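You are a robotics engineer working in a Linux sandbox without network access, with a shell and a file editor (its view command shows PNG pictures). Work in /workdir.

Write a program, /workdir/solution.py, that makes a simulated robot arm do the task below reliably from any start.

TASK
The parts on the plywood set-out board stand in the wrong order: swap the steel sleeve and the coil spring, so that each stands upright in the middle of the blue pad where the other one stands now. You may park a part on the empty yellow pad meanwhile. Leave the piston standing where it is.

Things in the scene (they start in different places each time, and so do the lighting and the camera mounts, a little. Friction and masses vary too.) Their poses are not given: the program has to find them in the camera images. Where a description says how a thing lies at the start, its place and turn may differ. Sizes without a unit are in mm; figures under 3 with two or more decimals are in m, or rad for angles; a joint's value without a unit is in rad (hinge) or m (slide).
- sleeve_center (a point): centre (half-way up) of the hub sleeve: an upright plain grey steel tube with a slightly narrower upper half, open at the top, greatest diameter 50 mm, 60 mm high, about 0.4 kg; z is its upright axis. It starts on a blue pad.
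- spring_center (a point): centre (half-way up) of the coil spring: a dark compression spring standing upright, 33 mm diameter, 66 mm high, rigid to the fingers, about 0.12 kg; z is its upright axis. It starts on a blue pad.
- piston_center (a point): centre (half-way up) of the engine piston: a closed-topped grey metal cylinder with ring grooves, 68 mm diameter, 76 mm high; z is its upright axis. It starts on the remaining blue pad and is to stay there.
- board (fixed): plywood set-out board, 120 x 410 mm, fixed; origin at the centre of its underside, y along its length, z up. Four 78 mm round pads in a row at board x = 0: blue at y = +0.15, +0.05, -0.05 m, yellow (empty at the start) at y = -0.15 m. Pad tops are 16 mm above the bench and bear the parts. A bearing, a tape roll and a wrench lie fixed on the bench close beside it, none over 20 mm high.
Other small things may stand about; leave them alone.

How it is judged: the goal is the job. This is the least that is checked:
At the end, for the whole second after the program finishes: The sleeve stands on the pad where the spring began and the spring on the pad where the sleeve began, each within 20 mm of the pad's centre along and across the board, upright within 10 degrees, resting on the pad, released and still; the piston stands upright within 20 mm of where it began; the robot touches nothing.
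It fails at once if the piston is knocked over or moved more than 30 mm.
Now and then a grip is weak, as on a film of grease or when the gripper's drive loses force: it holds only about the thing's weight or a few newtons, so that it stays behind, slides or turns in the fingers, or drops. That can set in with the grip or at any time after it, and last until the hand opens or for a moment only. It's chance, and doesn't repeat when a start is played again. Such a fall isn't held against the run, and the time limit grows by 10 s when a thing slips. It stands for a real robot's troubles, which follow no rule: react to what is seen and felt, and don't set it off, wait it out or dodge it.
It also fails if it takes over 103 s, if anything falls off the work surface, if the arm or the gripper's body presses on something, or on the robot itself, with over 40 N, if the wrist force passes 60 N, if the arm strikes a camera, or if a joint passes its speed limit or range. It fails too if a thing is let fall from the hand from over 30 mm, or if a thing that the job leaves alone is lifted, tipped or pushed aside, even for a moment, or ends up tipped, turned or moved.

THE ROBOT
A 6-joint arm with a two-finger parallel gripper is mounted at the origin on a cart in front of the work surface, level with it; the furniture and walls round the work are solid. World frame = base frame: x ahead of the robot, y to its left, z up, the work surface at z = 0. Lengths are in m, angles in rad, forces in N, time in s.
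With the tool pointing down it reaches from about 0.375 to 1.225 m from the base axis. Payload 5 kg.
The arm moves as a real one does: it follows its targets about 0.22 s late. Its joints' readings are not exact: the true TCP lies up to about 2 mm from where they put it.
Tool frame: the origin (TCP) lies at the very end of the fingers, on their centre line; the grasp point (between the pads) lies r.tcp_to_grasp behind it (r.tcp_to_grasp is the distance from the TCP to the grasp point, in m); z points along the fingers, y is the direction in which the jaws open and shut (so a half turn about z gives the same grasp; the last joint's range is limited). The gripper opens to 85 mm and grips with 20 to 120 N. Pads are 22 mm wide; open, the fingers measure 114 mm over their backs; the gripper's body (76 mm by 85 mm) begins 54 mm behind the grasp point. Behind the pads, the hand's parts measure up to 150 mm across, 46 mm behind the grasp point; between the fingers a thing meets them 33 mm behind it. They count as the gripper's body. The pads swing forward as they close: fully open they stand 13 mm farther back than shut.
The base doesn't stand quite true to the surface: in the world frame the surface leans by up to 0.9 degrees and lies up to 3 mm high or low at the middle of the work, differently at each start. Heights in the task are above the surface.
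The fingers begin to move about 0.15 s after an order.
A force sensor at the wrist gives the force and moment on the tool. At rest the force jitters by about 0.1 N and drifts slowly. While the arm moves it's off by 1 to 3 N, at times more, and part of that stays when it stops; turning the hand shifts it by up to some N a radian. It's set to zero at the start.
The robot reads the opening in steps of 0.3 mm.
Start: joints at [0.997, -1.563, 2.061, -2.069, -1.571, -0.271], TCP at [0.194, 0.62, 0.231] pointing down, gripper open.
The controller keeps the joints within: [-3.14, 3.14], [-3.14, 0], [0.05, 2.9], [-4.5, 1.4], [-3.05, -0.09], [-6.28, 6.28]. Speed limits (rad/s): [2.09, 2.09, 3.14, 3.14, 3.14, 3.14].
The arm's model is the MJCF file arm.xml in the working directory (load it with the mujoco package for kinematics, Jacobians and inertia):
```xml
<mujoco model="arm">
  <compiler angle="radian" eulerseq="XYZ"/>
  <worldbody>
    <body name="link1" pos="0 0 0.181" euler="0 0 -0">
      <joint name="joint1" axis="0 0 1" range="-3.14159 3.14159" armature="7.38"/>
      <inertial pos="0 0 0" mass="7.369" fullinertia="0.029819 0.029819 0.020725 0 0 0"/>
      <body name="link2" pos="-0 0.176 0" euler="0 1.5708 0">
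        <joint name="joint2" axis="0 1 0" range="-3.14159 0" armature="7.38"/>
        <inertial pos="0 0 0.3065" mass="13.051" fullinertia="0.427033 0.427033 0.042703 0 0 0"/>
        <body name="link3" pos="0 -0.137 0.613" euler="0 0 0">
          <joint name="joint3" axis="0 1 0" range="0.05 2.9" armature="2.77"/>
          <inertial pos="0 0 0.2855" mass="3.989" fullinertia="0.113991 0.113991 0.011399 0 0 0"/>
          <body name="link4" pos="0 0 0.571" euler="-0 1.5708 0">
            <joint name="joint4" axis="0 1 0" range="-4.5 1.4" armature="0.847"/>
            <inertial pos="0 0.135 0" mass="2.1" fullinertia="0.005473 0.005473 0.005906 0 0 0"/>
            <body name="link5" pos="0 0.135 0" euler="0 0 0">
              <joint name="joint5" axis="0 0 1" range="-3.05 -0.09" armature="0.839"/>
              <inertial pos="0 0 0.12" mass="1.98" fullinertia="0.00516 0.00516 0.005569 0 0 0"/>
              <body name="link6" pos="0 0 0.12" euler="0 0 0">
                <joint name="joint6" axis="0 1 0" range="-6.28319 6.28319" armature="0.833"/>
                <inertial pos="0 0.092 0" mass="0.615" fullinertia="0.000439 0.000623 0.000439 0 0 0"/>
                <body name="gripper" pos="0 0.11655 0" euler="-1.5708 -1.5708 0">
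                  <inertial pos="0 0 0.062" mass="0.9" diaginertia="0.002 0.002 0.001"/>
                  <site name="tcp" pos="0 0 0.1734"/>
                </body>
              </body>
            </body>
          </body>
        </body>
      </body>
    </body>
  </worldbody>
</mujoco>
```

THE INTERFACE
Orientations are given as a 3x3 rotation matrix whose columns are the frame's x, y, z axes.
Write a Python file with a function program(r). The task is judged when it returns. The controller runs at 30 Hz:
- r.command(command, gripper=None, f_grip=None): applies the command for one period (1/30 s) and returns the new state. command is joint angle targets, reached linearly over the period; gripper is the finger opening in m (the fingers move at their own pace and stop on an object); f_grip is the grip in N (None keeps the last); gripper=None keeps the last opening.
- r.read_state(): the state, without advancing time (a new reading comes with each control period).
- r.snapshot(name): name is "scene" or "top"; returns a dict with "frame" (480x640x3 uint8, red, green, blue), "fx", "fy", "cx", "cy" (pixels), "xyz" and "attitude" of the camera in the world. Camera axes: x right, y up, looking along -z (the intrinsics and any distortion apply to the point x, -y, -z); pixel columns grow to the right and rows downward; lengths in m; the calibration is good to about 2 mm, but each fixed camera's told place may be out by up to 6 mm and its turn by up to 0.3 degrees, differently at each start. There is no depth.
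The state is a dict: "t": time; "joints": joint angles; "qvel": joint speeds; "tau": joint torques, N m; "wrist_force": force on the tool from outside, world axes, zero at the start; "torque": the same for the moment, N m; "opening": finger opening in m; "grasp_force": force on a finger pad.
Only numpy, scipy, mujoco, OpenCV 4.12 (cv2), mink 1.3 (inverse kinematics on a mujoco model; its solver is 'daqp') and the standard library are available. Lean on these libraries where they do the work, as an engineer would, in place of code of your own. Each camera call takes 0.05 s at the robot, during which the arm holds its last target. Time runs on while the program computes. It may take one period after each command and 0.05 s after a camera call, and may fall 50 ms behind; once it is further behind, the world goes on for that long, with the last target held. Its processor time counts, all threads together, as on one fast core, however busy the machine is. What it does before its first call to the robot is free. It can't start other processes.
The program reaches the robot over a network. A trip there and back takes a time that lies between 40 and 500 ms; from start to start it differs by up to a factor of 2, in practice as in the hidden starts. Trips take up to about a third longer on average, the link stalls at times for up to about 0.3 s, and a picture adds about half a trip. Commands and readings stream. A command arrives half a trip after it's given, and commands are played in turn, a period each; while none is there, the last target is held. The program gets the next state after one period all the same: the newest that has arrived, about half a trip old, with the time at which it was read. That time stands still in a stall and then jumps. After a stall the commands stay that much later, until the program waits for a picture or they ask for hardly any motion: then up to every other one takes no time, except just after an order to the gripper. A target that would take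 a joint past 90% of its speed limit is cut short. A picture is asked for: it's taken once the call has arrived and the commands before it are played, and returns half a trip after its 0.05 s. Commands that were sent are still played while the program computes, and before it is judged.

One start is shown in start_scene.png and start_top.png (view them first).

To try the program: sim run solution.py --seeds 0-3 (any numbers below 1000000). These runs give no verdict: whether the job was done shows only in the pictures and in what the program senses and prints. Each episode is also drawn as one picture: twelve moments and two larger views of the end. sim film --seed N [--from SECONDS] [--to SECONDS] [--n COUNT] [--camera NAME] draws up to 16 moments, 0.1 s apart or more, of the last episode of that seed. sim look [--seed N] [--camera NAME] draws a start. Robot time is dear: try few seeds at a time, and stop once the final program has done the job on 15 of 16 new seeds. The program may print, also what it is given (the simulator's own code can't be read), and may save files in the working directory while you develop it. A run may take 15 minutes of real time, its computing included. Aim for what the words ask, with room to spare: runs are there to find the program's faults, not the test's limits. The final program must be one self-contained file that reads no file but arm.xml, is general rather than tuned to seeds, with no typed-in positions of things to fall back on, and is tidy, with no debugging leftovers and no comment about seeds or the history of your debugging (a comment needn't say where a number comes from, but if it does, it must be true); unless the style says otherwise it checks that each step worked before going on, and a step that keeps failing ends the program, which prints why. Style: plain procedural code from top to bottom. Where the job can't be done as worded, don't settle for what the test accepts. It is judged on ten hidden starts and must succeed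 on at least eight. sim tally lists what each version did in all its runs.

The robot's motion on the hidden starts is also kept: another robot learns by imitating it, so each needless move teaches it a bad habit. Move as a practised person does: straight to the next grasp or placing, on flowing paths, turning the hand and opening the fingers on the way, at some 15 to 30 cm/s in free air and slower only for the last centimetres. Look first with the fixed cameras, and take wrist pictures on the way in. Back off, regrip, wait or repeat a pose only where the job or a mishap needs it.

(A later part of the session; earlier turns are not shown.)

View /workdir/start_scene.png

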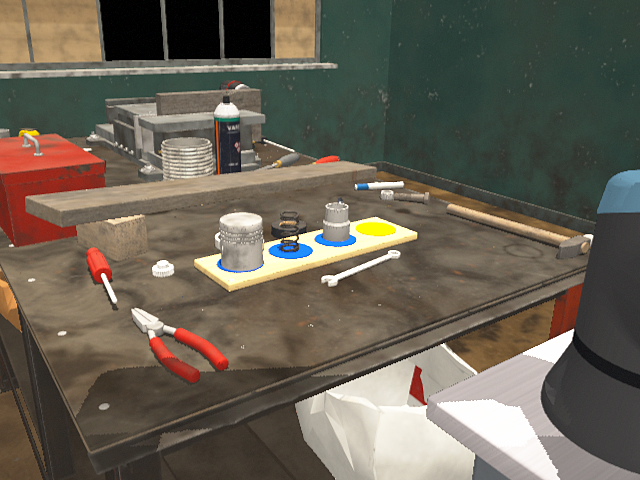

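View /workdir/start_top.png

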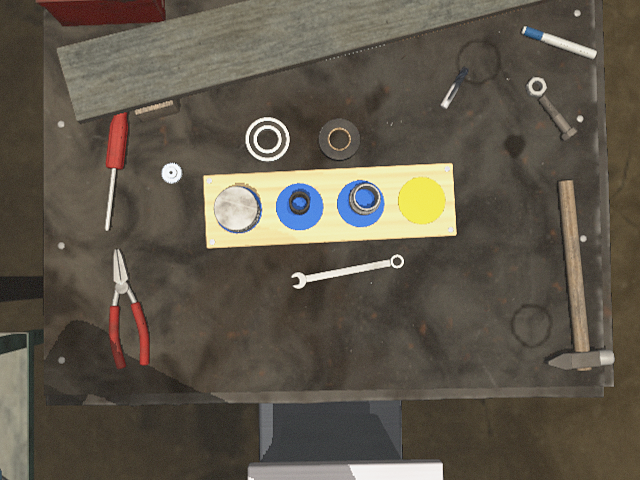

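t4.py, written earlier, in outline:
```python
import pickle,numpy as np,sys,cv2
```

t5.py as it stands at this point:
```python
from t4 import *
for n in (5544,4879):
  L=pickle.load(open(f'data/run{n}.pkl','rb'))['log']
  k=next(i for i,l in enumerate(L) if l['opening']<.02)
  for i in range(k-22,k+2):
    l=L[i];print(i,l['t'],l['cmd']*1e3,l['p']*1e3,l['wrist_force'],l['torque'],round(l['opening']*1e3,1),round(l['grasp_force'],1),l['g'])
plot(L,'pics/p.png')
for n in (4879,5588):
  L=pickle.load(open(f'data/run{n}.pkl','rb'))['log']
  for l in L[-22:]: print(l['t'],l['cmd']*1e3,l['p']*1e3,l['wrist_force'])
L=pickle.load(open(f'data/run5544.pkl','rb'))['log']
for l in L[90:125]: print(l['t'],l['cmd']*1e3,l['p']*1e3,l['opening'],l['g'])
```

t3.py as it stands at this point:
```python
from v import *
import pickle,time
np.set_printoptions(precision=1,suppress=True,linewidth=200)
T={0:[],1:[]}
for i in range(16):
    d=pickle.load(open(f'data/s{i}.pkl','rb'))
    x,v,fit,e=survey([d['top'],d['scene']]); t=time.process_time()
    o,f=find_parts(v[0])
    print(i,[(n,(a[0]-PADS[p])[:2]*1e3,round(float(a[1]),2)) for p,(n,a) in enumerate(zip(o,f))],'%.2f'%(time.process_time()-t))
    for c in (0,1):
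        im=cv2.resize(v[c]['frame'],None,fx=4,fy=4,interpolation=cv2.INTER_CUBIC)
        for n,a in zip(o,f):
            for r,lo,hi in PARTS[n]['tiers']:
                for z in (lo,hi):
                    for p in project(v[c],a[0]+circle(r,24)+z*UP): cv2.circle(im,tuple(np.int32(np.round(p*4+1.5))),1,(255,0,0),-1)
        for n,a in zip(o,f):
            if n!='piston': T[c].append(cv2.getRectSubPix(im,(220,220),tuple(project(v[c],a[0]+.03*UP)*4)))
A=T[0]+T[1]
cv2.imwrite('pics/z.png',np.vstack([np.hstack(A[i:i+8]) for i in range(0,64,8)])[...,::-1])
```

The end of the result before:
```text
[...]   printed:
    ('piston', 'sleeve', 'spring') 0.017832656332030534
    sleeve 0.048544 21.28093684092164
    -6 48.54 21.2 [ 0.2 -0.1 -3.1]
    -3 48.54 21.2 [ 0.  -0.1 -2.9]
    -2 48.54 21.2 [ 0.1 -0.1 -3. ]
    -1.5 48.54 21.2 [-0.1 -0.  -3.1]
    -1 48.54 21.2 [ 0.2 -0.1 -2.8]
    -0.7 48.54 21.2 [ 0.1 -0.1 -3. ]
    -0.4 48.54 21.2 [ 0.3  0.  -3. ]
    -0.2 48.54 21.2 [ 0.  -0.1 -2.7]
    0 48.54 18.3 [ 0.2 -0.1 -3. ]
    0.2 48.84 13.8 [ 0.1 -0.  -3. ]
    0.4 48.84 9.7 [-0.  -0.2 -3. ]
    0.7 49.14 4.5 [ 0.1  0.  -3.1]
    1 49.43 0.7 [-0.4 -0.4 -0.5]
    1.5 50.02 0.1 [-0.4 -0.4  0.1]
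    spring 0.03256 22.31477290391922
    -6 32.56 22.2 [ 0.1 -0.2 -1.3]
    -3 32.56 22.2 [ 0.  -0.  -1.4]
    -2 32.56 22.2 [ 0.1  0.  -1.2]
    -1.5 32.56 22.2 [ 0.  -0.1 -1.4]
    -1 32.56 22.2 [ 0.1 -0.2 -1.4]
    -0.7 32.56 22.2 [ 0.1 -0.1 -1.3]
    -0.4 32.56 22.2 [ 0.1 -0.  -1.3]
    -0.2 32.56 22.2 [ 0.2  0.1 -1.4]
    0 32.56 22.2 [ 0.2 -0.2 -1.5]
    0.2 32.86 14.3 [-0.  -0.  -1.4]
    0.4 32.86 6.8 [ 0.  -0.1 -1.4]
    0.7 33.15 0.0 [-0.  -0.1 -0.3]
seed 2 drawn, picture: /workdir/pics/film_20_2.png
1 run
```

```bash
cd /workdir; cat > mot.py <<'E'


# ---------------------------------------------------------------- moving the arm
# A hand pose is (x, y, z, yaw, lean, roll) of the TCP in the board frame; lean is about the jaws' axis.

def make_arm(r):
    model = mujoco.MjModel.from_xml_path("arm.xml")
    return dict(r=r, target=mink.Configuration(model), actual=mink.Configuration(model),
                task=mink.FrameTask("tcp", "site", position_cost=1.0, orientation_cost=0.3))


def hand_axes(angles):
    return Rotation.from_euler("ZYX", angles).as_matrix() @ DOWN


def measured_pose(arm, state):
    arm["actual"].update(state["joints"])
    tcp = arm["board"].inverse() @ arm["actual"].get_transform_frame_to_world("tcp", "site")
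    return np.r_[tcp.translation(), Rotation.from_matrix(tcp.rotation().as_matrix() @ DOWN).as_euler("ZYX")]


def step(arm, pose, opening=None, force=None):
    """Command the hand pose for one period."""
    tcp = mink.SE3.from_rotation_and_translation(mink.SO3.from_matrix(hand_axes(pose[3:])), pose[:3])
    arm["task"].set_target(arm["board"] @ tcp)
    for _ in range(2):
        arm["target"].integrate_inplace(mink.solve_ik(arm["target"], [arm["task"]], DT, "daqp", 1e-9), DT)
    arm["pose"] = pose
    return arm["r"].command(arm["target"].q, opening, force)


def at_height(pose, z):
    return np.r_[pose[:2], z, pose[3:]]


def flowing_path(corners, bend=0.04, end_speed=0.03):
    """One pose per period along the corners; bend is how much of a vertical leg their rounding may take."""
    corners = np.array(corners) * POSE_SCALE
    corners = corners[np.r_[True, np.linalg.norm(np.diff(corners, axis=0), axis=1) > 1e-6]]
    u = np.linspace(0, 1, 20)[:, None]
    line = [corners[:1]]
    for before, corner, after in zip(corners, corners[1:], corners[2:]):
        a, b = (leg * min(1 if abs(leg[2]) > 0.9 * np.linalg.norm(leg) else 0.5,
                          bend / (abs(leg[2]) + 1e-9), 0.05 / np.linalg.norm(leg))
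                for leg in (before - corner, after - corner))
        line.append(corner + (1 - u) ** 2 * a + u ** 2 * b)
    line = np.vstack(line + [corners[-1:]])
    length = np.r_[0, np.cumsum(np.linalg.norm(np.diff(line, axis=0), axis=1))]
    covered, speed = [0.0] * 3, 0.0
    while covered[-1] < length[-1]:
        speed = min(speed + ACCELERATION * DT, SPEED, end_speed + 4.5 * (length[-1] - covered[-1]))
        covered.append(covered[-1] + speed * DT)
    poses = np.stack([np.interp(covered + covered[-1:] * 2, length, column) for column in line.T], axis=1)
    return ndimage.gaussian_filter1d(poses, 1.2, axis=0, mode="nearest", radius=2) / POSE_SCALE


def hop(arm, pose, height, **shape):
    """The path up to the height, across, and down to the pose."""
    start = arm["pose"]
    return flowing_path([start, at_height(start, max(start[2], height)), at_height(pose, height), pose], **shape)


def grip(arm, part, force):
    """Close the fingers. Returns the opening, or None if they did not close on the part."""
    before = arm["r"].read_state()
    for _ in range(75):
        state = step(arm, arm["pose"], 0.0, force)
        if state["opening"] < 2 * part["radius"] - 0.010:
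            return None
        still = state["t"] > before["t"] and abs(state["opening"] - before["opening"]) < 0.0004
        if still and min(state["grasp_force"], before["grasp_force"]) > 0.7 * force:
            return state["opening"] if state["opening"] < 2 * part["radius"] + 0.004 else None
        before = state
    return None


def release(arm, part):
    for _ in range(75):
        if step(arm, arm["pose"], part["opening"])["opening"] > 2 * part["radius"] + 0.002:
            return
    raise RuntimeError("the fingers do not open")

DOWN=np.diag([1.,-1,-1]); POSE_SCALE=np.array([1,1,1,.22,.22,.22]); SPEED=.28; ACCELERATION=1.0
PARTS['sleeve'].update(opening=.082,reach=.015,ease=.00035); PARTS['spring'].update(opening=.07,reach=.005,ease=.00028)

def program(r):
    import pickle,time
    log=[];pics=[]
    class W:
        read_state=r.read_state
        def command(s,q,g=None,f=None):
            st=r.command(q,g,f)
            log.append(dict(st,cmd=arm['pose'].copy(),p=measured_pose(arm,st)[:3],g=g)); return st
    arm=make_arm(W())
    shots=[r.snapshot('top'),r.snapshot('scene')]
    x,v,_,_=survey(shots)
    o,f=find_parts(v[0])
    arm['board']=mink.SE3.from_rotation_and_translation(mink.SO3.exp(x[3:6]),x[:3])
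    arm['target'].update(r.read_state()['joints'])
    home=arm['pose']=measured_pose(arm,r.read_state())
    yaw=np.sign(home[3])*np.pi/2
    b,a=[p for p in range(3) if o[p]!='piston']
    rng=np.random.default_rng(int(x[0]*1e6))
    def pic(): pics.append((len(log),r.snapshot('top'),r.snapshot('scene'),r.read_state()))
    print(o,int(x[0]*1e4))
    try:
      for k,(n,src,dst) in enumerate(((o[a],f[a][0],PADS[3]),(o[b],f[b][0],PADS[a]),(o[a],PADS[3],PADS[b]))):
        P=PARTS[n]; h=P['height']/2-P['reach']
        high=(.018 if n=='spring' else .005) if k==1 else 0
        for p in hop(arm,np.r_[src+(h+high)*UP,yaw,0,0],.116): step(arm,p,P['opening'])
        w=grip(arm,P,20); print(n,w)
        path=hop(arm,np.r_[dst+(h-.0008)*UP,yaw,0,0],.095+P['height'],end_speed=.015)
        drop=rng.uniform(.3,.6)*len(path) if k==2 else 999
        i0=len(log)
        for i,p in enumerate(path):
            g=w+P['ease'] if i>len(path)/2 and p[2]<path[-1][2]+.045 else 0
            if drop<i<drop+5: g=w+.003
            s=step(arm,p,g)
            if s['opening']<w-.01: break
        if s['opening']<w-.01: print('lost',k); break
        for _ in range(15): s=step(arm,p)
        print('  grip',[round(l['grasp_force']) for l in log[-30::2]],'Fz',[round(l['wrist_force'][2]) for l in log[-30::2]])
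        release(arm,P)
      for p in hop(arm,home,home[2]): step(arm,p,.085)
      for _ in range(15): s=step(arm,p)
      pic()
    finally:
      pickle.dump(dict(log=log,pics=pics,x=x,shots=shots),open('data/drop%d.pkl'%(x[0]*1e4),'wb'))
E
cat v.py mot.py > p3.py; sim run p3.py --seeds 3-10
cat > t6.py <<'E'
import glob,pickle,cv2,numpy as np
T=[]
for f in sorted(glob.glob('data/drop*')):
    P=pickle.load(open(f,'rb'))['pics']
    if P:
        im=cv2.resize(np.hstack([P[-1][1]['frame'][90:350,140:540],P[-1][2]['frame'][130:390,140:540]]),None,fx=1.3,fy=1.3); cv2.putText(im,f,(0,20),0,.6,(255,255,0)); T.append(im)
if len(T)%2:T.append(T[0]*0)
cv2.imwrite('pics/z.png',np.vstack([np.hstack(T[i:i+2]) for i in range(0,len(T),2)])[...,::-1])
E
python t6.py
```

View /workdir/pics/z.png

```text
seed 3: stopped at 3.90 s: the program stopped with an error, or used up its computing time (3.9 s, 0.13 s of it while the program computed)
  peaks (forces smoothed over 0.04 s; joint_speed as a share of its limit): {'wrist_N': 1.5, 'joint_speed': 0.3}
  printed:
    Traceback (most recent call last):
      File "/workdir/p3.py", line 290, in program
        w=grip(arm,P,20); print(n,w)
      File "/workdir/p3.py", line 244, in grip
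        before = arm["r"].read_state()
    TypeError: make.<locals>.<lambda>() takes 0 positional arguments but 1 was given
    ('piston', 'spring', 'sleeve') 4870
seed 4: stopped at 4.11 s: the program stopped with an error, or used up its computing time (4.11 s, 0.13 s of it while the program computed)
  peaks (forces smoothed over 0.04 s; joint_speed as a share of its limit): {'wrist_N': 1.49, 'joint_speed': 0.27}
  printed:
    Traceback (most recent call last):
      File "/workdir/p3.py", line 290, in program
        w=grip(arm,P,20); print(n,w)
      File "/workdir/p3.py", line 244, in grip
        before = arm["r"].read_state()
    TypeError: make.<locals>.<lambda>() takes 0 positional arguments but 1 was given
    ('sleeve', 'piston', 'spring') 5911
seed 5: stopped at 3.86 s: the program stopped with an error, or used up its computing time (3.86 s, 0.13 s of it while the program computed)
  peaks (forces smoothed over 0.04 s; joint_speed as a share of its limit): {'wrist_N': 1.54, 'joint_speed': 0.26}
  printed:
    Traceback (most recent call last):
      File "/workdir/p3.py", line 290, in program
        w=grip(arm,P,20); print(n,w)
      File "/workdir/p3.py", line 244, in grip
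        before = arm["r"].read_state()
    TypeError: make.<locals>.<lambda>() takes 0 positional arguments but 1 was given
    ('spring', 'sleeve', 'piston') 5706
seed 6: stopped at 4.10 s: the program stopped with an error, or used up its computing time (4.1 s, 0.12 s of it while the program computed)
  peaks (forces smoothed over 0.04 s; joint_speed as a share of its limit): {'wrist_N': 1.49, 'joint_speed': 0.3}
  printed:
    Traceback (most recent call last):
      File "/workdir/p3.py", line 290, in program
        w=grip(arm,P,20); print(n,w)
      File "/workdir/p3.py", line 244, in grip
        before = arm["r"].read_state()
    TypeError: make.<locals>.<lambda>() takes 0 positional arguments but 1 was given
    ('piston', 'sleeve', 'spring') 5435
seed 7: stopped at 4.02 s: the program stopped with an error, or used up its computing time (4.02 s, 0.13 s of it while the program computed)
  peaks (forces smoothed over 0.04 s; joint_speed as a share of its limit): {'wrist_N': 1.56, 'joint_speed': 0.3}
  printed:
    Traceback (most recent call last):
      File "/workdir/p3.py", line 290, in program
        w=grip(arm,P,20); print(n,w)
      File "/workdir/p3.py", line 244, in grip
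        before = arm["r"].read_state()
    TypeError: make.<locals>.<lambda>() takes 0 positional arguments but 1 was given
    ('piston', 'spring', 'sleeve') 5169
seed 8: stopped at 3.89 s: the program stopped with an error, or used up its computing time (3.89 s, 0.13 s of it while the program computed)
  peaks (forces smoothed over 0.04 s; joint_speed as a share of its limit): {'wrist_N': 1.57, 'joint_speed': 0.26}
  printed:
    Traceback (most recent call last):
      File "/workdir/p3.py", line 290, in program
        w=grip(arm,P,20); print(n,w)
      File "/workdir/p3.py", line 244, in grip
        before = arm["r"].read_state()
    TypeError: make.<locals>.<lambda>() takes 0 positional arguments but 1 was given
    ('piston', 'sleeve', 'spring') 5688
seed 9: stopped at 3.58 s: the program stopped with an error, or used up its computing time (3.58 s, 0.12 s of it while the program computed)
  peaks (forces smoothed over 0.04 s; joint_speed as a share of its limit): {'wrist_N': 1.42, 'joint_speed': 0.26}
  printed:
    Traceback (most recent call last):
      File "/workdir/p3.py", line 290, in program
        w=grip(arm,P,20); print(n,w)
      File "/workdir/p3.py", line 244, in grip
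        before = arm["r"].read_state()
    TypeError: make.<locals>.<lambda>() takes 0 positional arguments but 1 was given
    ('sleeve', 'spring', 'piston') 5692
seed 10: stopped at 4.16 s: the program stopped with an error, or used up its computing time (4.16 s, 0.12 s of it while the program computed)
  peaks (forces smoothed over 0.04 s; joint_speed as a share of its limit): {'wrist_N': 1.49, 'joint_speed': 0.3}
  printed:
    Traceback (most recent call last):
      File "/workdir/p3.py", line 290, in program
        w=grip(arm,P,20); print(n,w)
      File "/workdir/p3.py", line 244, in grip
        before = arm["r"].read_state()
    TypeError: make.<locals>.<lambda>() takes 0 positional arguments but 1 was given
    ('piston', 'sleeve', 'spring') 5777
seed 3 drawn, picture: /workdir/pics/film_28_3.png
seed 4 drawn, picture: /workdir/pics/film_28_4.png
seed 5 drawn, picture: /workdir/pics/film_28_5.png
seed 6 drawn, picture: /workdir/pics/film_28_6.png
seed 7 drawn, picture: /workdir/pics/film_28_7.png
seed 8 drawn, picture: /workdir/pics/film_28_8.png
seed 9 drawn, picture: /workdir/pics/film_28_9.png
seed 10 drawn, picture: /workdir/pics/film_28_10.png
8 run
Traceback (most recent call last):
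  File "/workdir/t6.py", line 8, in <module>
    cv2.imwrite('pics/z.png',np.vstack([np.hstack(T[i:i+2]) for i in range(0,len(T),2)])[...,::-1])
                             ~~~~~~~~~^^^^^^^^^^^^^^^^^^^^^^^^^^^^^^^^^^^^^^^^^^^^^^^^^^
ValueError: need at least one array to concatenate
```

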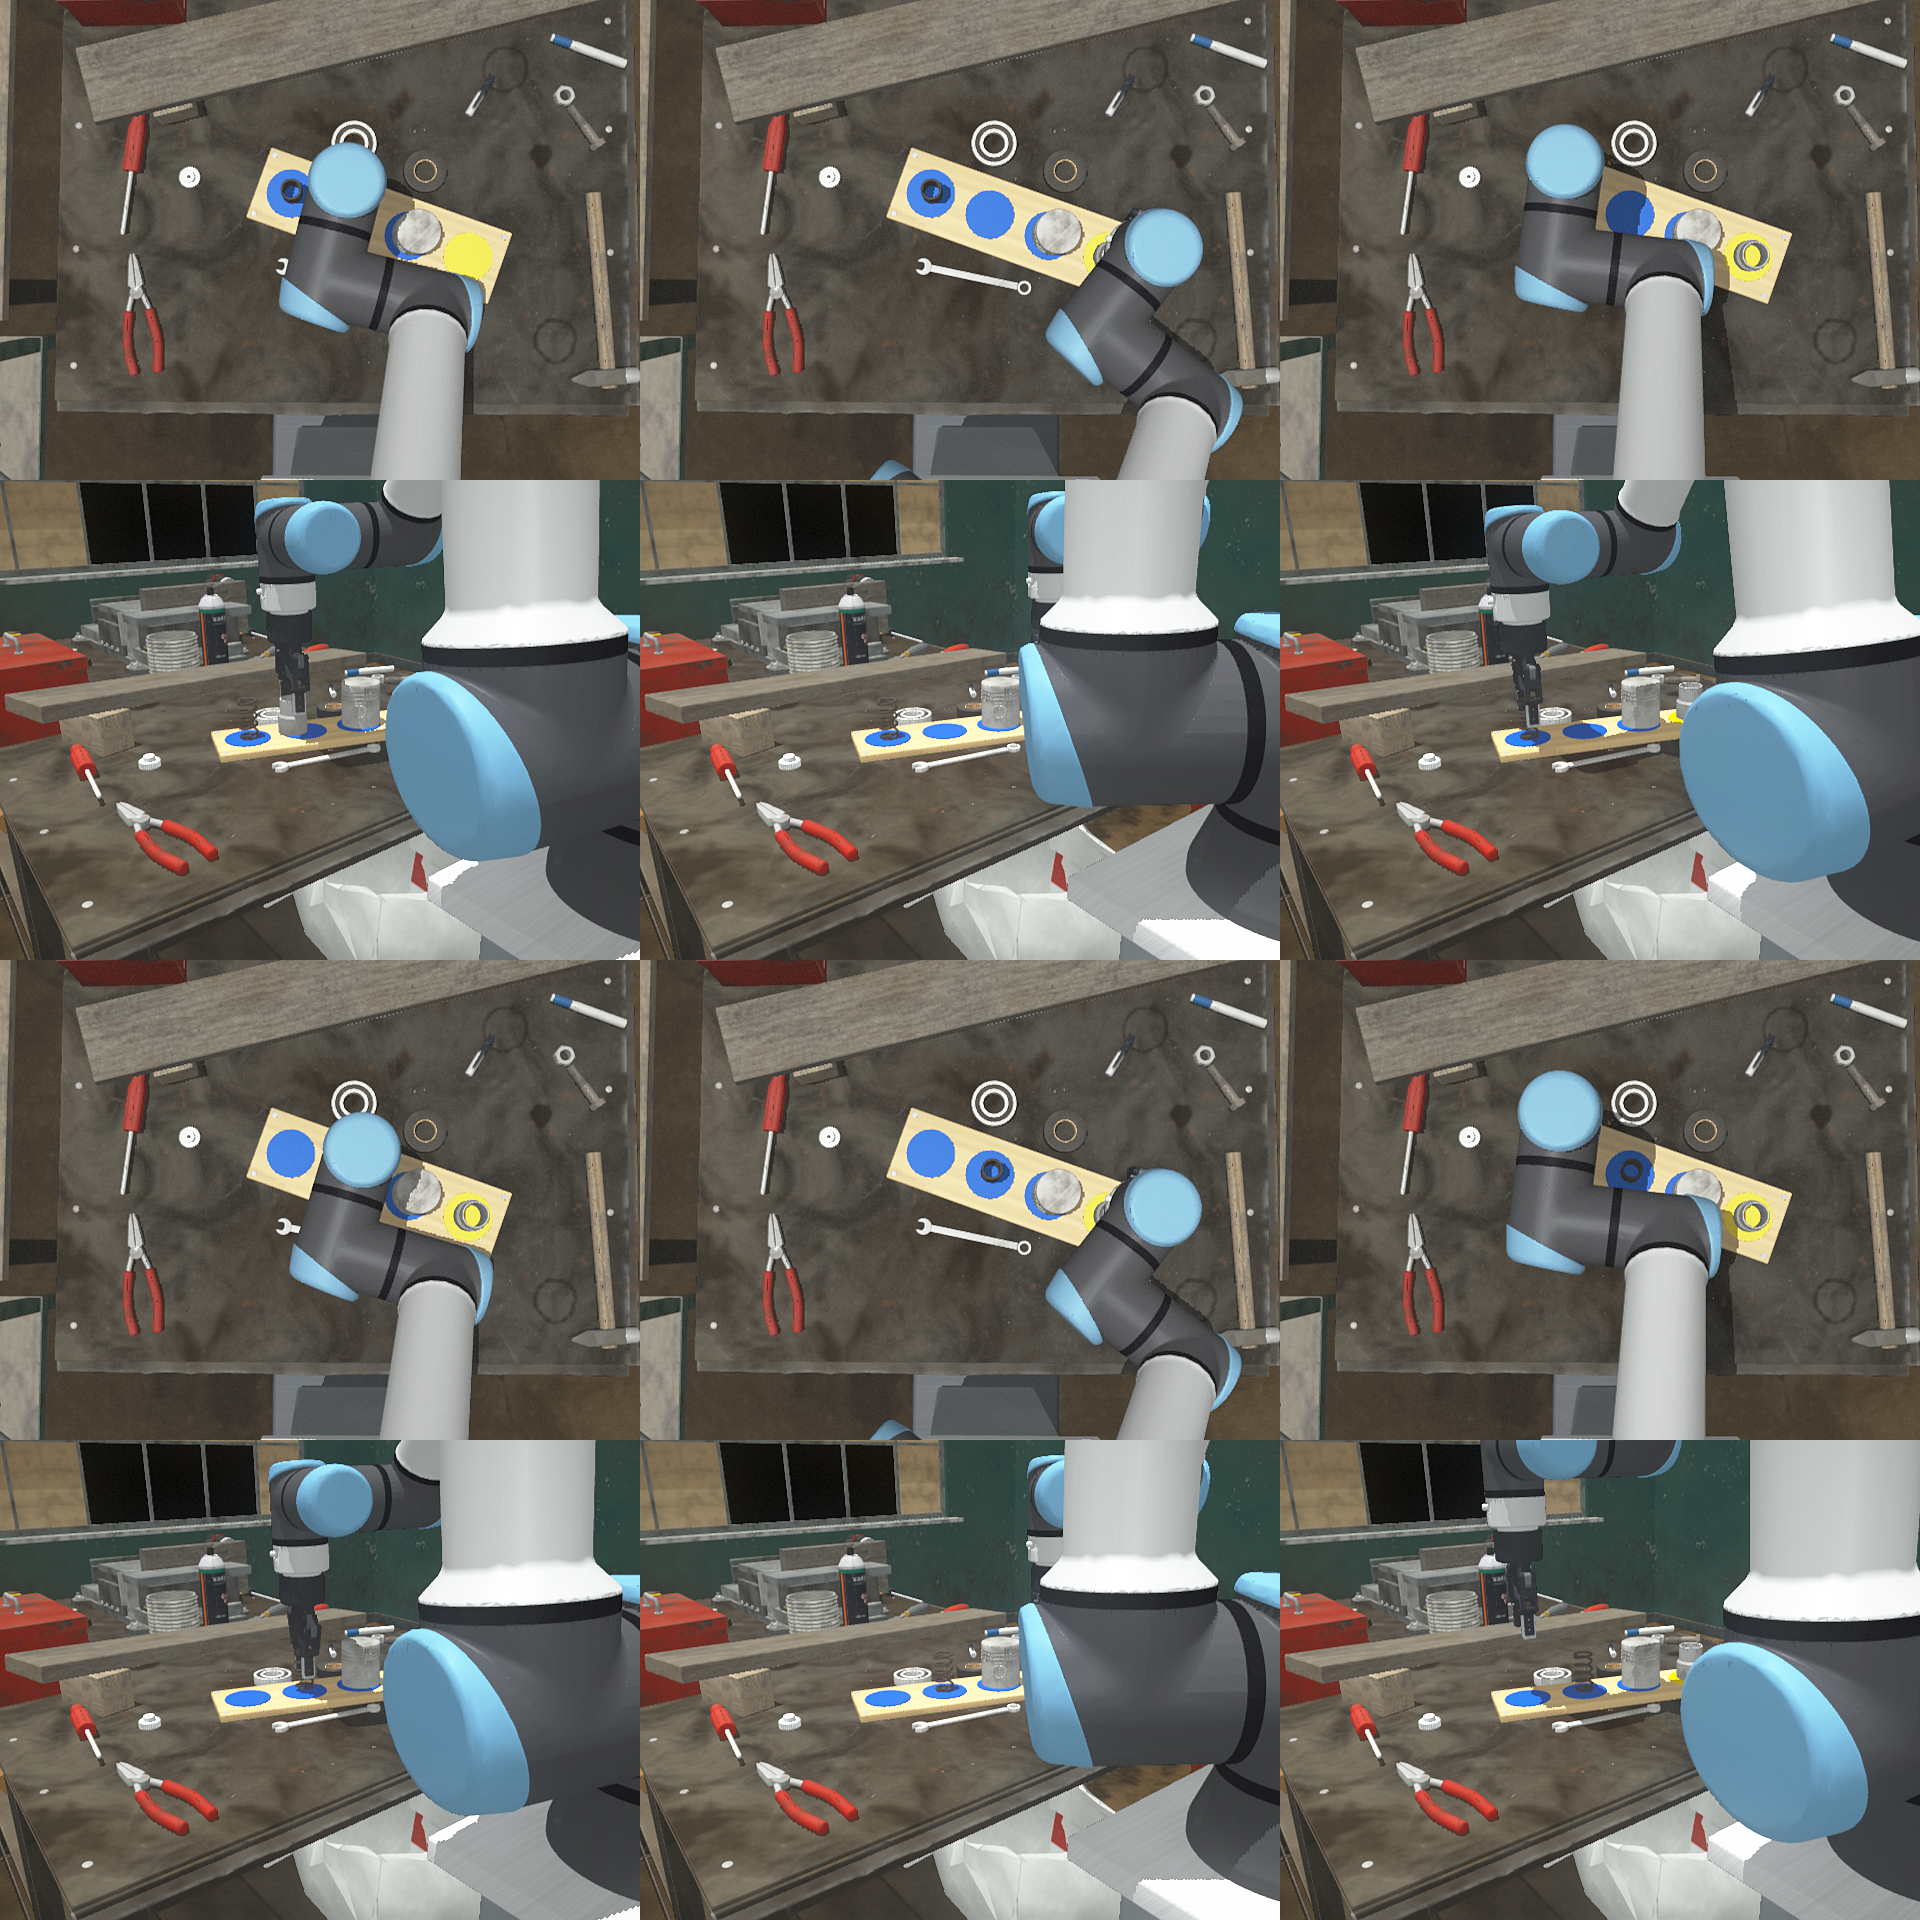

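```bash
cd /workdir; rm data/drop*; sed -i 's/read_state=r.read_state/read_state=staticmethod(r.read_state)/' mot.py; cat v.py mot.py > p3.py; sim run p3.py --seeds 3-5; python t6.py
```

```text
seed 3: ran (20.73 s, 0.14 s of it while the program computed)
  peaks (forces smoothed over 0.04 s; joint_speed as a share of its limit): {'wrist_N': 52.21, 'joint_speed': 0.3}
  printed:
    ('piston', 'spring', 'sleeve') 4870
    sleeve 0.048544
      grip [26, 26, 17, 6, 5, 5, 5, 5, 5, 5, 5, 6, 7, 7, 8] Fz [-4, -5, -4, -5, -5, -5, -5, -5, -5, -5, -5, 5, 13, 14, 14]
    spring 0.032264
      grip [21, 21, 21, 21, 21, 14, 16, 18, 20, 22, 24, 24, 25, 25, 25] Fz [-1, -3, -3, -3, -3, -2, 29, 31, 34, 39, 41, 42, 43, 43, 45]
    sleeve 0.048248
    lost 2
seed 4: ran (22.26 s, 0.14 s of it while the program computed)
  peaks (forces smoothed over 0.04 s; joint_speed as a share of its limit): {'wrist_N': 27.62, 'joint_speed': 0.27}
  printed:
    ('sleeve', 'piston', 'spring') 5911
    spring 0.03256
      grip [22, 22, 22, 22, 22, 22, 22, 13, 11, 11, 11, 11, 11, 11, 11] Fz [1, 0, -1, -2, -3, -2, -2, -2, -1, -2, -2, -1, -1, -1, -1]
    sleeve 0.048544
      grip [21, 21, 21, 21, 21, 21, 21, 9, 9, 9, 10, 11, 11, 12, 12] Fz [-2, -3, -4, -5, -4, -5, -4, -3, -4, -4, 22, 23, 25, 26, 26]
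    spring 0.03256
    lost 2
seed 5: ran (22.15 s, 0.14 s of it while the program computed)
  peaks (forces smoothed over 0.04 s; joint_speed as a share of its limit): {'wrist_N': 53.72, 'joint_speed': 0.26}
  printed:
    ('spring', 'sleeve', 'piston') 5706
    sleeve 0.048839999999999995
      grip [21, 21, 21, 21, 21, 21, 21, 21, 9, 9, 9, 9, 9, 9, 9] Fz [-2, -3, -4, -4, -5, -4, -5, -4, -3, -3, -4, -4, -4, -4, -3]
    spring 0.032264
      grip [22, 22, 22, 22, 22, 17, 15, 20, 22, 24, 25, 26, 27, 27, 27] Fz [-1, -1, -1, -2, -1, -2, -2, 37, 39, 43, 45, 47, 47, 47, 48]
    sleeve 0.048839999999999995
    lost 2
seed 3 drawn, picture: /workdir/pics/film_31_3.png
seed 4 drawn, picture: /workdir/pics/film_31_4.png
seed 5 drawn, picture: /workdir/pics/film_31_5.png
3 run
```

View /workdir/pics/z.png

```bash
cd /workdir; cat > t5.py <<'E'
from t4 import *
import glob
for f in sorted(glob.glob('data/drop*')):
  L=pickle.load(open(f,'rb'))['log']; print(f)
  K=[i for i in range(1,len(L)) if L[i]['g'] and L[i]['g']>.06 and L[i-1]['g'] is None]
  for k in K:
    for i in range(k-30,k+14,2):
      l=L[i];print(i,l['t'],l['cmd'][:3]*1e3,l['p']*1e3,l['wrist_force'],round(l['opening']*1e3,1),round(l['grasp_force'],1),l['g'])
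    print()
plot(L,'pics/p.png')
E
python t5.py
```

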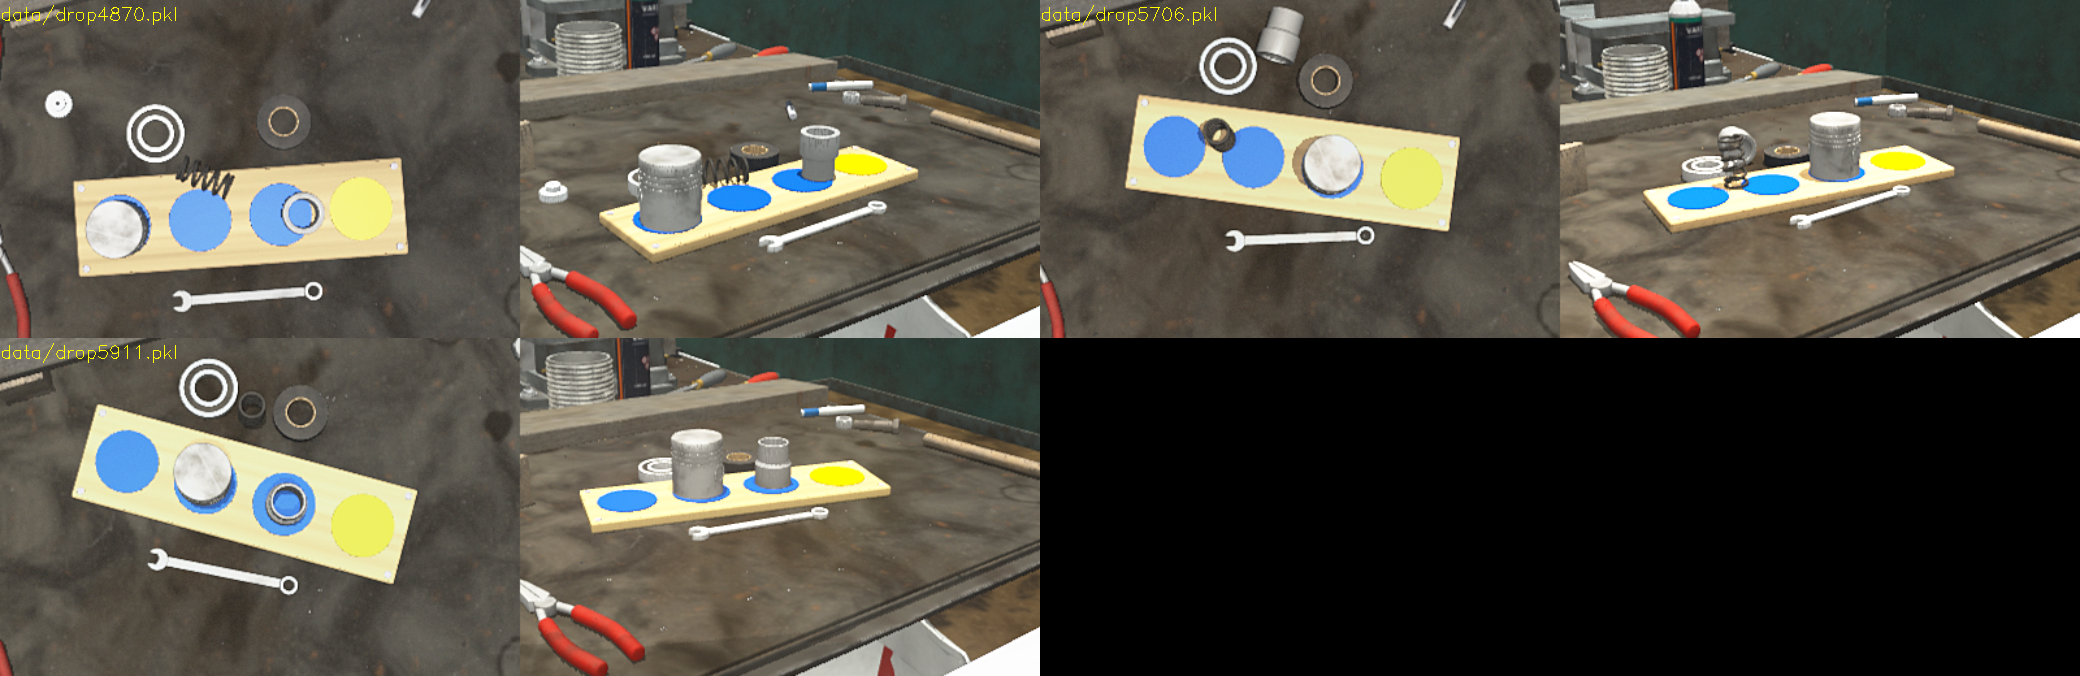

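```text
data/drop4870.pkl
158 5.8417 [   0.   -150.     50.31] [   2.59 -137.4   123.72] [-1.7  -1.86 -3.6 ] 48.0 25.8 0.048894
160 5.9167 [   0.   -150.     43.81] [   1.87 -143.38  107.16] [-2.37  0.05 -4.77] 48.0 25.8 0.048894
162 5.9833 [   0.   -150.     39.11] [   1.35 -146.39   91.99] [-1.42  0.21 -4.13] 48.5 16.6 0.048894
164 6.05 [   0.   -150.     35.71] [   0.91 -148.05   78.1 ] [-1.09 -0.79 -4.65] 48.8 5.5 0.048894
166 6.1167 [   0.   -150.     33.26] [   0.53 -148.93   66.27] [-0.1 -0.7 -5.4] 48.8 5.4 0.048894
168 6.1833 [   0.   -150.     31.49] [   0.25 -149.37   56.68] [ 0.07 -0.71 -5.44] 48.8 5.4 0.048894
170 6.2417 [   0.   -150.     30.43] [   0.15 -149.63   50.05] [-1.33  0.36 -4.69] 48.8 5.4 0.048894
172 6.3083 [   0.  -150.    30.2] [  -0.07 -149.7    44.02] [-0.95  0.73 -5.38] 48.8 5.4 0.048894
174 6.3667 [   0.  -150.    30.2] [  -0.16 -149.74   39.97] [-0.76  0.81 -5.47] 48.8 5.4 None
176 6.4417 [   0.  -150.    30.2] [  -0.23 -149.77   36.1 ] [-0.54  0.1  -5.19] 48.8 5.4 None
178 6.5083 [   0.  -150.    30.2] [  -0.25 -149.79   33.75] [-0.67  0.02 -4.55] 48.8 5.4 None
180 6.5833 [   0.  -150.    30.2] [   0.01 -150.02   32.3 ] [-2.48  0.7   5.4 ] 48.8 6.4 None
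182 6.6417 [   0.  -150.    30.2] [   0.2  -150.17   31.7 ] [-3.65  1.66 13.03] 48.8 7.2 None
184 6.7 [   0.  -150.    30.2] [   0.39 -150.3    31.38] [-3.94  1.42 13.51] 48.8 7.4 None
186 6.7833 [   0.  -150.    30.2] [   0.45 -150.35   31.05] [-4.06  1.07 14.04] 48.8 7.6 None
188 6.85 [   0.  -150.    30.2] [   0.46 -150.37   30.9 ] [-4.63  1.07 14.13] 48.8 7.6 0.082
190 6.9167 [   0.  -150.    30.2] [   0.48 -150.38   30.82] [-4.28  1.07 14.44] 48.8 7.7 0.082
192 6.9833 [   0.  -150.    30.2] [   0.51 -150.4    30.79] [-4.51  1.37 14.79] 48.8 7.7 0.082
194 7.05 [   0.  -150.    30.2] [   0.53 -150.41   30.77] [-4.32  1.21 14.87] 48.8 7.7 0.082
196 7.1083 [   0.  -150.    30.2] [   0.53 -150.41   30.76] [-4.49  1.13 14.94] 48.8 7.7 0.082
198 7.175 [   0.  -150.    30.2] [   0.16 -150.11   30.39] [-1.03  0.26 -0.47] 57.1 0.0 0.07
200 7.25 [   0.   -150.     30.76] [   0.02 -150.01   30.24] [-0.33  0.27 -0.38] 68.1 0.0 0.07

300 10.575 [  0.   -50.    60.49] [ -0.48 -38.77 128.93] [-0.53 -0.65 -1.21] 32.3 20.9 0.032544000000000003
302 10.65 [  0.   -50.    54.76] [  0.28 -44.06 113.05] [-1.82 -0.57 -3.37] 32.3 20.9 0.032544000000000003
304 10.7167 [  0.   -50.    50.63] [  0.5  -46.74  98.78] [ 0.38 -0.07 -3.18] 32.3 20.9 0.032544000000000003
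306 10.7833 [  0.   -50.    47.64] [  0.48 -48.24  85.95] [-1.44  0.57 -3.04] 32.3 20.9 0.032544000000000003
308 10.85 [  0.   -50.    45.49] [  0.37 -49.06  75.18] [ 0.18  0.79 -2.91] 32.3 20.9 0.032544000000000003
310 10.9167 [  0.   -50.    43.96] [  0.24 -49.49  66.54] [-0.88 -0.65 -2.12] 32.6 14.0 0.032544000000000003
312 10.9833 [  0.   -50.    43.27] [  0.39 -49.85  60.02] [-6.04  0.54 28.62] 32.6 16.1 0.032544000000000003
314 11.0333 [  0.  -50.   43.2] [  1.18 -50.36  56.75] [-7.51  0.26 31.46] 32.6 18.0 0.032544000000000003
316 11.0833 [  0.  -50.   43.2] [  1.51 -50.62  53.84] [-7.94  0.64 33.83] 32.6 19.7 None
318 11.175 [  0.  -50.   43.2] [  1.74 -50.83  49.77] [-9.02  0.16 38.54] 32.6 22.2 None
320 11.25 [  0.  -50.   43.2] [  1.85 -50.92  47.71] [-9.92  0.17 41.02] 32.6 23.5 None
322 11.3167 [  0.  -50.   43.2] [  1.92 -50.97  46.57] [-10.31  -0.22  41.98] 32.6 24.2 None
324 11.375 [  0.  -50.   43.2] [  1.96 -51.    45.96] [-9.87  0.22 43.07] 32.6 24.6 None
326 11.45 [  0.  -50.   43.2] [  2.01 -51.02  45.51] [-10.34   0.31  43.5 ] 32.6 24.9 None
328 11.5167 [  0.  -50.   43.2] [  2.04 -51.04  45.3 ] [-10.6    0.32  45.13] 32.6 25.2 None
330 11.5667 [  0.  -50.   43.2] [  2.12 -51.06  45.26] [-11.14   1.02  47.65] 32.6 25.4 0.07
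332 11.6417 [  0.  -50.   43.2] [  2.22 -51.08  45.25] [-11.26   1.18  48.98] 32.6 25.5 0.07
334 11.7167 [  0.  -50.   43.2] [  2.28 -51.1   45.25] [-11.47   1.46  49.61] 32.6 25.5 0.07
336 11.7833 [  0.  -50.   43.2] [  2.29 -51.1   45.24] [-12.12   1.28  50.48] 32.6 25.6 0.07
338 11.8417 [  0.  -50.   43.2] [  2.26 -51.07  45.16] [ 1.69 -0.83  8.27] 33.2 3.0 0.07
340 11.9 [  0.  -50.   43.2] [  0.7  -50.32  43.89] [-0.76  0.44 -1.09] 40.8 0.0 0.082
342 11.9833 [  0.   -50.    43.76] [  0.06 -50.02  43.31] [-0.22  0.55 -0.78] 53.3 0.0 0.082

data/drop5706.pkl
166 6.1333 [   0.   -150.     48.61] [   1.21 -135.76  126.34] [-0.12 -1.59 -2.31] 48.8 21.3 0.04919
168 6.2 [   0.   -150.     42.58] [   1.16 -141.8   111.64] [-0.88 -2.   -2.77] 48.8 21.3 0.04919
170 6.275 [   0.   -150.     38.22] [   0.96 -145.72   94.34] [-1.    0.21 -3.9 ] 48.8 21.3 0.04919
172 6.3333 [   0.   -150.     35.07] [   0.73 -147.46   81.81] [-0.79 -0.66 -4.38] 48.8 21.3 0.04919
174 6.4 [   0.   -150.     32.79] [   0.46 -148.59   69.34] [-0.4  -0.37 -4.68] 48.8 21.3 0.04919
176 6.475 [   0.   -150.     31.17] [   0.21 -149.26   58.02] [ 0.26 -1.05 -4.44] 48.8 21.3 0.04919
178 6.525 [   0.   -150.     30.34] [   0.15 -149.54   52.02] [ 0.56 -1.01 -4.64] 48.8 21.3 0.04919
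180 6.6 [   0.  -150.    30.2] [  -0.06 -149.71   44.84] [-0.05 -0.08 -4.24] 48.8 21.3 0.04919
182 6.675 [   0.  -150.    30.2] [  -0.15 -149.81   39.65] [ 0.6  -0.67 -2.95] 49.1 9.5 None
184 6.7167 [   0.  -150.    30.2] [  -0.18 -149.84   37.4 ] [-0.37 -0.78 -2.83] 49.1 9.4 None
186 6.8 [   0.  -150.    30.2] [  -0.25 -149.86   34.05] [-0.26 -0.79 -3.54] 49.1 9.4 None
188 6.8667 [   0.  -150.    30.2] [  -0.26 -149.88   32.39] [-0.23 -0.02 -3.97] 49.1 9.4 None
190 6.9417 [   0.  -150.    30.2] [  -0.27 -149.88   31.29] [-0.23 -0.12 -3.64] 49.1 9.4 None
192 6.9917 [   0.  -150.    30.2] [  -0.25 -149.89   30.85] [-0.14  0.01 -3.54] 49.1 9.4 None
194 7.0583 [   0.  -150.    30.2] [  -0.25 -149.9    30.48] [-0.34 -0.25 -3.35] 49.1 9.4 None
196 7.1417 [   0.  -150.    30.2] [  -0.24 -149.9    30.24] [-0.37 -0.42 -3.43] 49.1 9.4 0.082
198 7.2083 [   0.  -150.    30.2] [  -0.23 -149.91   30.14] [-0.52 -0.43 -3.33] 49.1 9.4 0.082
200 7.2667 [   0.  -150.    30.2] [  -0.23 -149.91   30.09] [-0.04 -0.67 -3.32] 49.1 9.4 0.082
202 7.3417 [   0.  -150.    30.2] [  -0.23 -149.91   30.05] [-0.51 -0.43 -3.39] 49.1 9.4 0.082
204 7.4 [   0.  -150.    30.2] [  -0.22 -149.91   30.04] [-0.74 -0.41 -1.84] 49.7 1.2 0.082
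206 7.4667 [   0.  -150.    30.2] [  -0.06 -149.98   30.15] [-0.35 -0.63 -0.02] 58.6 0.0 0.07
208 7.5417 [   0.   -150.     30.76] [  -0.01 -150.     30.2 ] [-0.47 -0.34 -0.11] 69.3 0.0 0.07

324 11.4 [ 0.   50.   61.07] [ -0.32  63.38 130.73] [-0.63 -1.2  -1.01] 32.3 21.7 0.032544000000000003
326 11.4583 [ 0.   50.   55.19] [  0.2   58.4  118.28] [-0.98 -1.65 -0.53] 32.3 21.7 0.032544000000000003
328 11.5333 [ 0.   50.   50.94] [  0.44  54.52 101.88] [-0.12 -1.18 -1.37] 32.3 21.7 0.032544000000000003
330 11.6083 [ 0.   50.   47.86] [ 0.4  52.38 87.05] [ 0.8   0.29 -1.53] 32.3 21.7 0.032544000000000003
332 11.6667 [ 0.   50.   45.64] [ 0.29 51.43 77.32] [ 0.23 -0.19 -1.11] 32.3 21.7 0.032544000000000003
334 11.7333 [ 0.   50.   44.07] [ 0.18 50.8  68.22] [-0.67 -0.65 -2.39] 32.6 16.5 0.032544000000000003
336 11.7917 [ 0.   50.   43.31] [ 0.11 50.48 61.9 ] [-1.03 -0.87 -1.74] 32.6 15.3 0.032544000000000003
338 11.875 [ 0.  50.  43.2] [ 1.5  50.24 56.39] [-6.42  0.05 36.75] 32.6 20.4 0.032544000000000003
340 11.9333 [ 0.  50.  43.2] [ 1.93 50.17 53.3 ] [-7.01  1.02 39.39] 32.6 22.4 None
342 12.0 [ 0.  50.  43.2] [ 2.12 50.11 50.47] [-7.73  1.28 42.76] 32.6 24.2 None
344 12.0667 [ 0.  50.  43.2] [ 2.25 50.07 48.51] [-8.36  1.43 44.66] 32.6 25.5 None
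346 12.1333 [ 0.  50.  43.2] [ 2.34 50.05 47.28] [-8.11  1.22 46.55] 32.6 26.3 None
348 12.1917 [ 0.  50.  43.2] [ 2.41 50.04 46.63] [-8.63  1.2  47.37] 32.6 26.8 None
350 12.275 [ 0.  50.  43.2] [ 2.45 50.04 46.09] [-8.78  1.2  47.47] 32.6 26.9 None
352 12.3333 [ 0.  50.  43.2] [ 2.46 50.03 45.87] [-9.34  1.22 47.59] 32.6 26.9 None
354 12.4 [ 0.  50.  43.2] [ 2.55 50.02 45.8 ] [-9.49  0.96 50.69] 32.6 27.2 0.07
356 12.4667 [ 0.  50.  43.2] [ 2.64 50.02 45.79] [-9.55  1.19 51.38] 32.6 27.2 0.07
358 12.5333 [ 0.  50.  43.2] [ 2.68 50.02 45.78] [-9.83  0.92 51.95] 32.6 27.3 0.07
360 12.6 [ 0.  50.  43.2] [ 2.7  50.02 45.78] [-10.17   1.07  52.5 ] 32.6 27.3 0.07
362 12.6667 [ 0.  50.  43.2] [ 2.71 50.02 45.78] [-5.02  0.16 41.  ] 32.6 26.2 0.07
364 12.725 [ 0.  50.  43.2] [ 1.05 50.01 44.31] [-0.6  -0.22 -0.36] 39.7 0.0 0.082
366 12.7917 [ 0.   50.   43.76] [ 0.14 50.01 43.44] [-0.63 -0.22  0.28] 49.7 0.0 0.082

data/drop5911.pkl
168 6.2 [   0.   -150.     62.23] [   6.57 -120.64  148.96] [0.16 0.3  1.08] 32.6 22.2 0.03284
170 6.2667 [   0.   -150.     56.03] [   4.62 -131.73  139.14] [-0.87 -1.65 -0.38] 32.6 22.2 0.03284
172 6.35 [   0.   -150.     51.54] [   3.   -140.55  122.49] [-1.68 -1.26 -0.9 ] 32.6 22.2 0.03284
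174 6.4083 [   0.  -150.    48.3] [   2.21 -144.2   109.62] [ 1.66 -0.36 -1.73] 32.6 22.2 0.03284
176 6.475 [   0.   -150.     45.96] [   1.52 -146.74   95.5 ] [-0.02 -1.36 -2.63] 32.6 22.2 0.03284
178 6.55 [   0.   -150.     44.29] [   0.93 -148.31   81.7 ] [ 1.26  0.12 -1.64] 32.6 22.2 0.03284
180 6.6 [   0.   -150.     43.37] [   0.64 -148.91   74.  ] [ 0.37  0.37 -1.98] 32.6 22.2 0.03284
182 6.675 [   0.  -150.    43.2] [   0.38 -149.44   64.72] [ 0.77 -0.21 -1.89] 32.9 12.9 0.03284
184 6.75 [   0.  -150.    43.2] [   0.15 -149.71   57.69] [-0.04  0.34 -1.39] 32.9 11.2 None
186 6.8 [   0.  -150.    43.2] [   0.04 -149.8    54.07] [-0.02  0.87 -2.03] 32.9 11.2 None
188 6.8833 [   0.  -150.    43.2] [  -0.05 -149.89   49.57] [ 0.83  0.45 -1.61] 32.9 11.2 None
190 6.95 [   0.  -150.    43.2] [  -0.1  -149.93   47.07] [ 0.75  0.44 -0.84] 32.9 11.2 None
192 7.0167 [   0.  -150.    43.2] [  -0.12 -149.95   45.44] [ 0.64  0.09 -1.21] 32.9 11.2 None
194 7.0833 [   0.  -150.    43.2] [  -0.13 -149.96   44.46] [ 0.42  0.06 -1.43] 32.9 11.2 None
196 7.1417 [   0.  -150.    43.2] [  -0.12 -149.96   43.94] [ 0.64  0.07 -1.22] 32.9 11.2 None
198 7.2167 [   0.  -150.    43.2] [   0.04 -150.     43.69] [-0.77  0.79  5.83] 32.9 11.7 0.07
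200 7.2667 [   0.  -150.    43.2] [   0.18 -150.03   43.66] [-1.15  1.24  7.61] 32.9 11.8 0.07
202 7.35 [   0.  -150.    43.2] [   0.3  -150.06   43.64] [-1.3   1.41  9.18] 32.9 11.9 0.07
204 7.4167 [   0.  -150.    43.2] [   0.36 -150.07   43.64] [-1.46  1.54  9.69] 32.9 12.0 0.07
206 7.4833 [   0.  -150.    43.2] [   0.39 -150.08   43.63] [-1.71  1.4  10.28] 32.9 12.0 0.07
208 7.5333 [   0.  -150.    43.2] [   0.23 -150.05   43.47] [0.59 0.39 0.21] 37.6 0.0 0.07
210 7.6167 [   0.  -150.    43.3] [   0.02 -150.     43.26] [0.53 0.18 0.11] 49.7 0.0 0.082

339 11.9167 [  0.   -50.    47.86] [  1.14 -38.14 121.14] [-0.77 -1.14 -1.74] 48.5 21.3 0.048894
341 11.975 [  0.   -50.    42.03] [  1.07 -42.6  107.91] [ 2.12 -0.73 -2.72] 48.5 21.3 0.048894
343 12.0417 [  0.   -50.    37.82] [  0.9  -45.76  92.63] [ 0.21 -1.49 -3.92] 48.5 21.3 0.048894
345 12.1167 [  0.   -50.    34.78] [  0.59 -47.76  77.  ] [ 0.45 -0.24 -4.65] 48.5 21.3 0.048894
347 12.1833 [  0.   -50.    32.59] [  0.34 -48.75  65.36] [ 0.34  0.65 -3.69] 48.5 21.3 0.048894
349 12.25 [  0.   -50.    31.03] [  0.12 -49.3   55.96] [ 0.74  1.15 -4.71] 48.5 21.3 0.048894
351 12.3083 [  0.   -50.    30.29] [  0.05 -49.58  49.46] [-0.36 -0.04 -4.05] 48.5 21.3 0.048894
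353 12.3833 [  0.  -50.   30.2] [ -0.14 -49.78  42.95] [ 0.37 -0.48 -2.68] 48.8 9.4 0.048894
355 12.45 [  0.  -50.   30.2] [ -0.21 -49.88  38.72] [ 0.3   0.   -4.16] 48.8 8.8 None
357 12.5083 [  0.  -50.   30.2] [ -0.26 -49.91  35.87] [ 0.63 -0.19 -3.71] 48.8 8.8 None
359 12.5833 [  0.  -50.   30.2] [  0.47 -49.97  34.02] [-4.83  2.36 21.88] 48.8 10.5 None
361 12.6417 [  0.  -50.   30.2] [  0.76 -49.98  33.07] [-5.92  2.7  23.23] 48.8 11.0 None
363 12.7167 [  0.  -50.   30.2] [  0.87 -50.    32.22] [-5.79  2.46 24.54] 48.8 11.5 None
365 12.7833 [  0.  -50.   30.2] [  0.92 -50.    31.78] [-6.2   2.47 25.69] 48.8 11.7 None
367 12.8417 [  0.  -50.   30.2] [  0.93 -50.    31.55] [-6.1   2.4  25.63] 48.8 11.8 None
369 12.9167 [  0.  -50.   30.2] [  1.01 -50.    31.42] [-6.01  2.25 26.24] 48.8 12.0 0.082
371 12.9833 [  0.  -50.   30.2] [  1.04 -50.    31.36] [-5.96  2.46 26.43] 48.8 12.0 0.082
373 13.0333 [  0.  -50.   30.2] [  1.03 -50.01  31.31] [-6.38  2.63 27.04] 48.8 12.1 0.082
375 13.1167 [  0.  -50.   30.2] [  1.04 -50.    31.28] [-5.84  2.27 26.01] 48.8 12.0 0.082
377 13.175 [  0.  -50.   30.2] [  1.04 -50.    31.26] [-6.11  2.3  26.12] 48.8 12.0 0.082
379 13.25 [  0.  -50.   30.2] [  0.42 -50.    30.68] [0.1  0.39 0.14] 55.9 0.0 0.082
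381 13.3083 [  0.  -50.   30.3] [  0.07 -49.99  30.33] [0.32 0.49 0.48] 64.5 0.0 0.07
```

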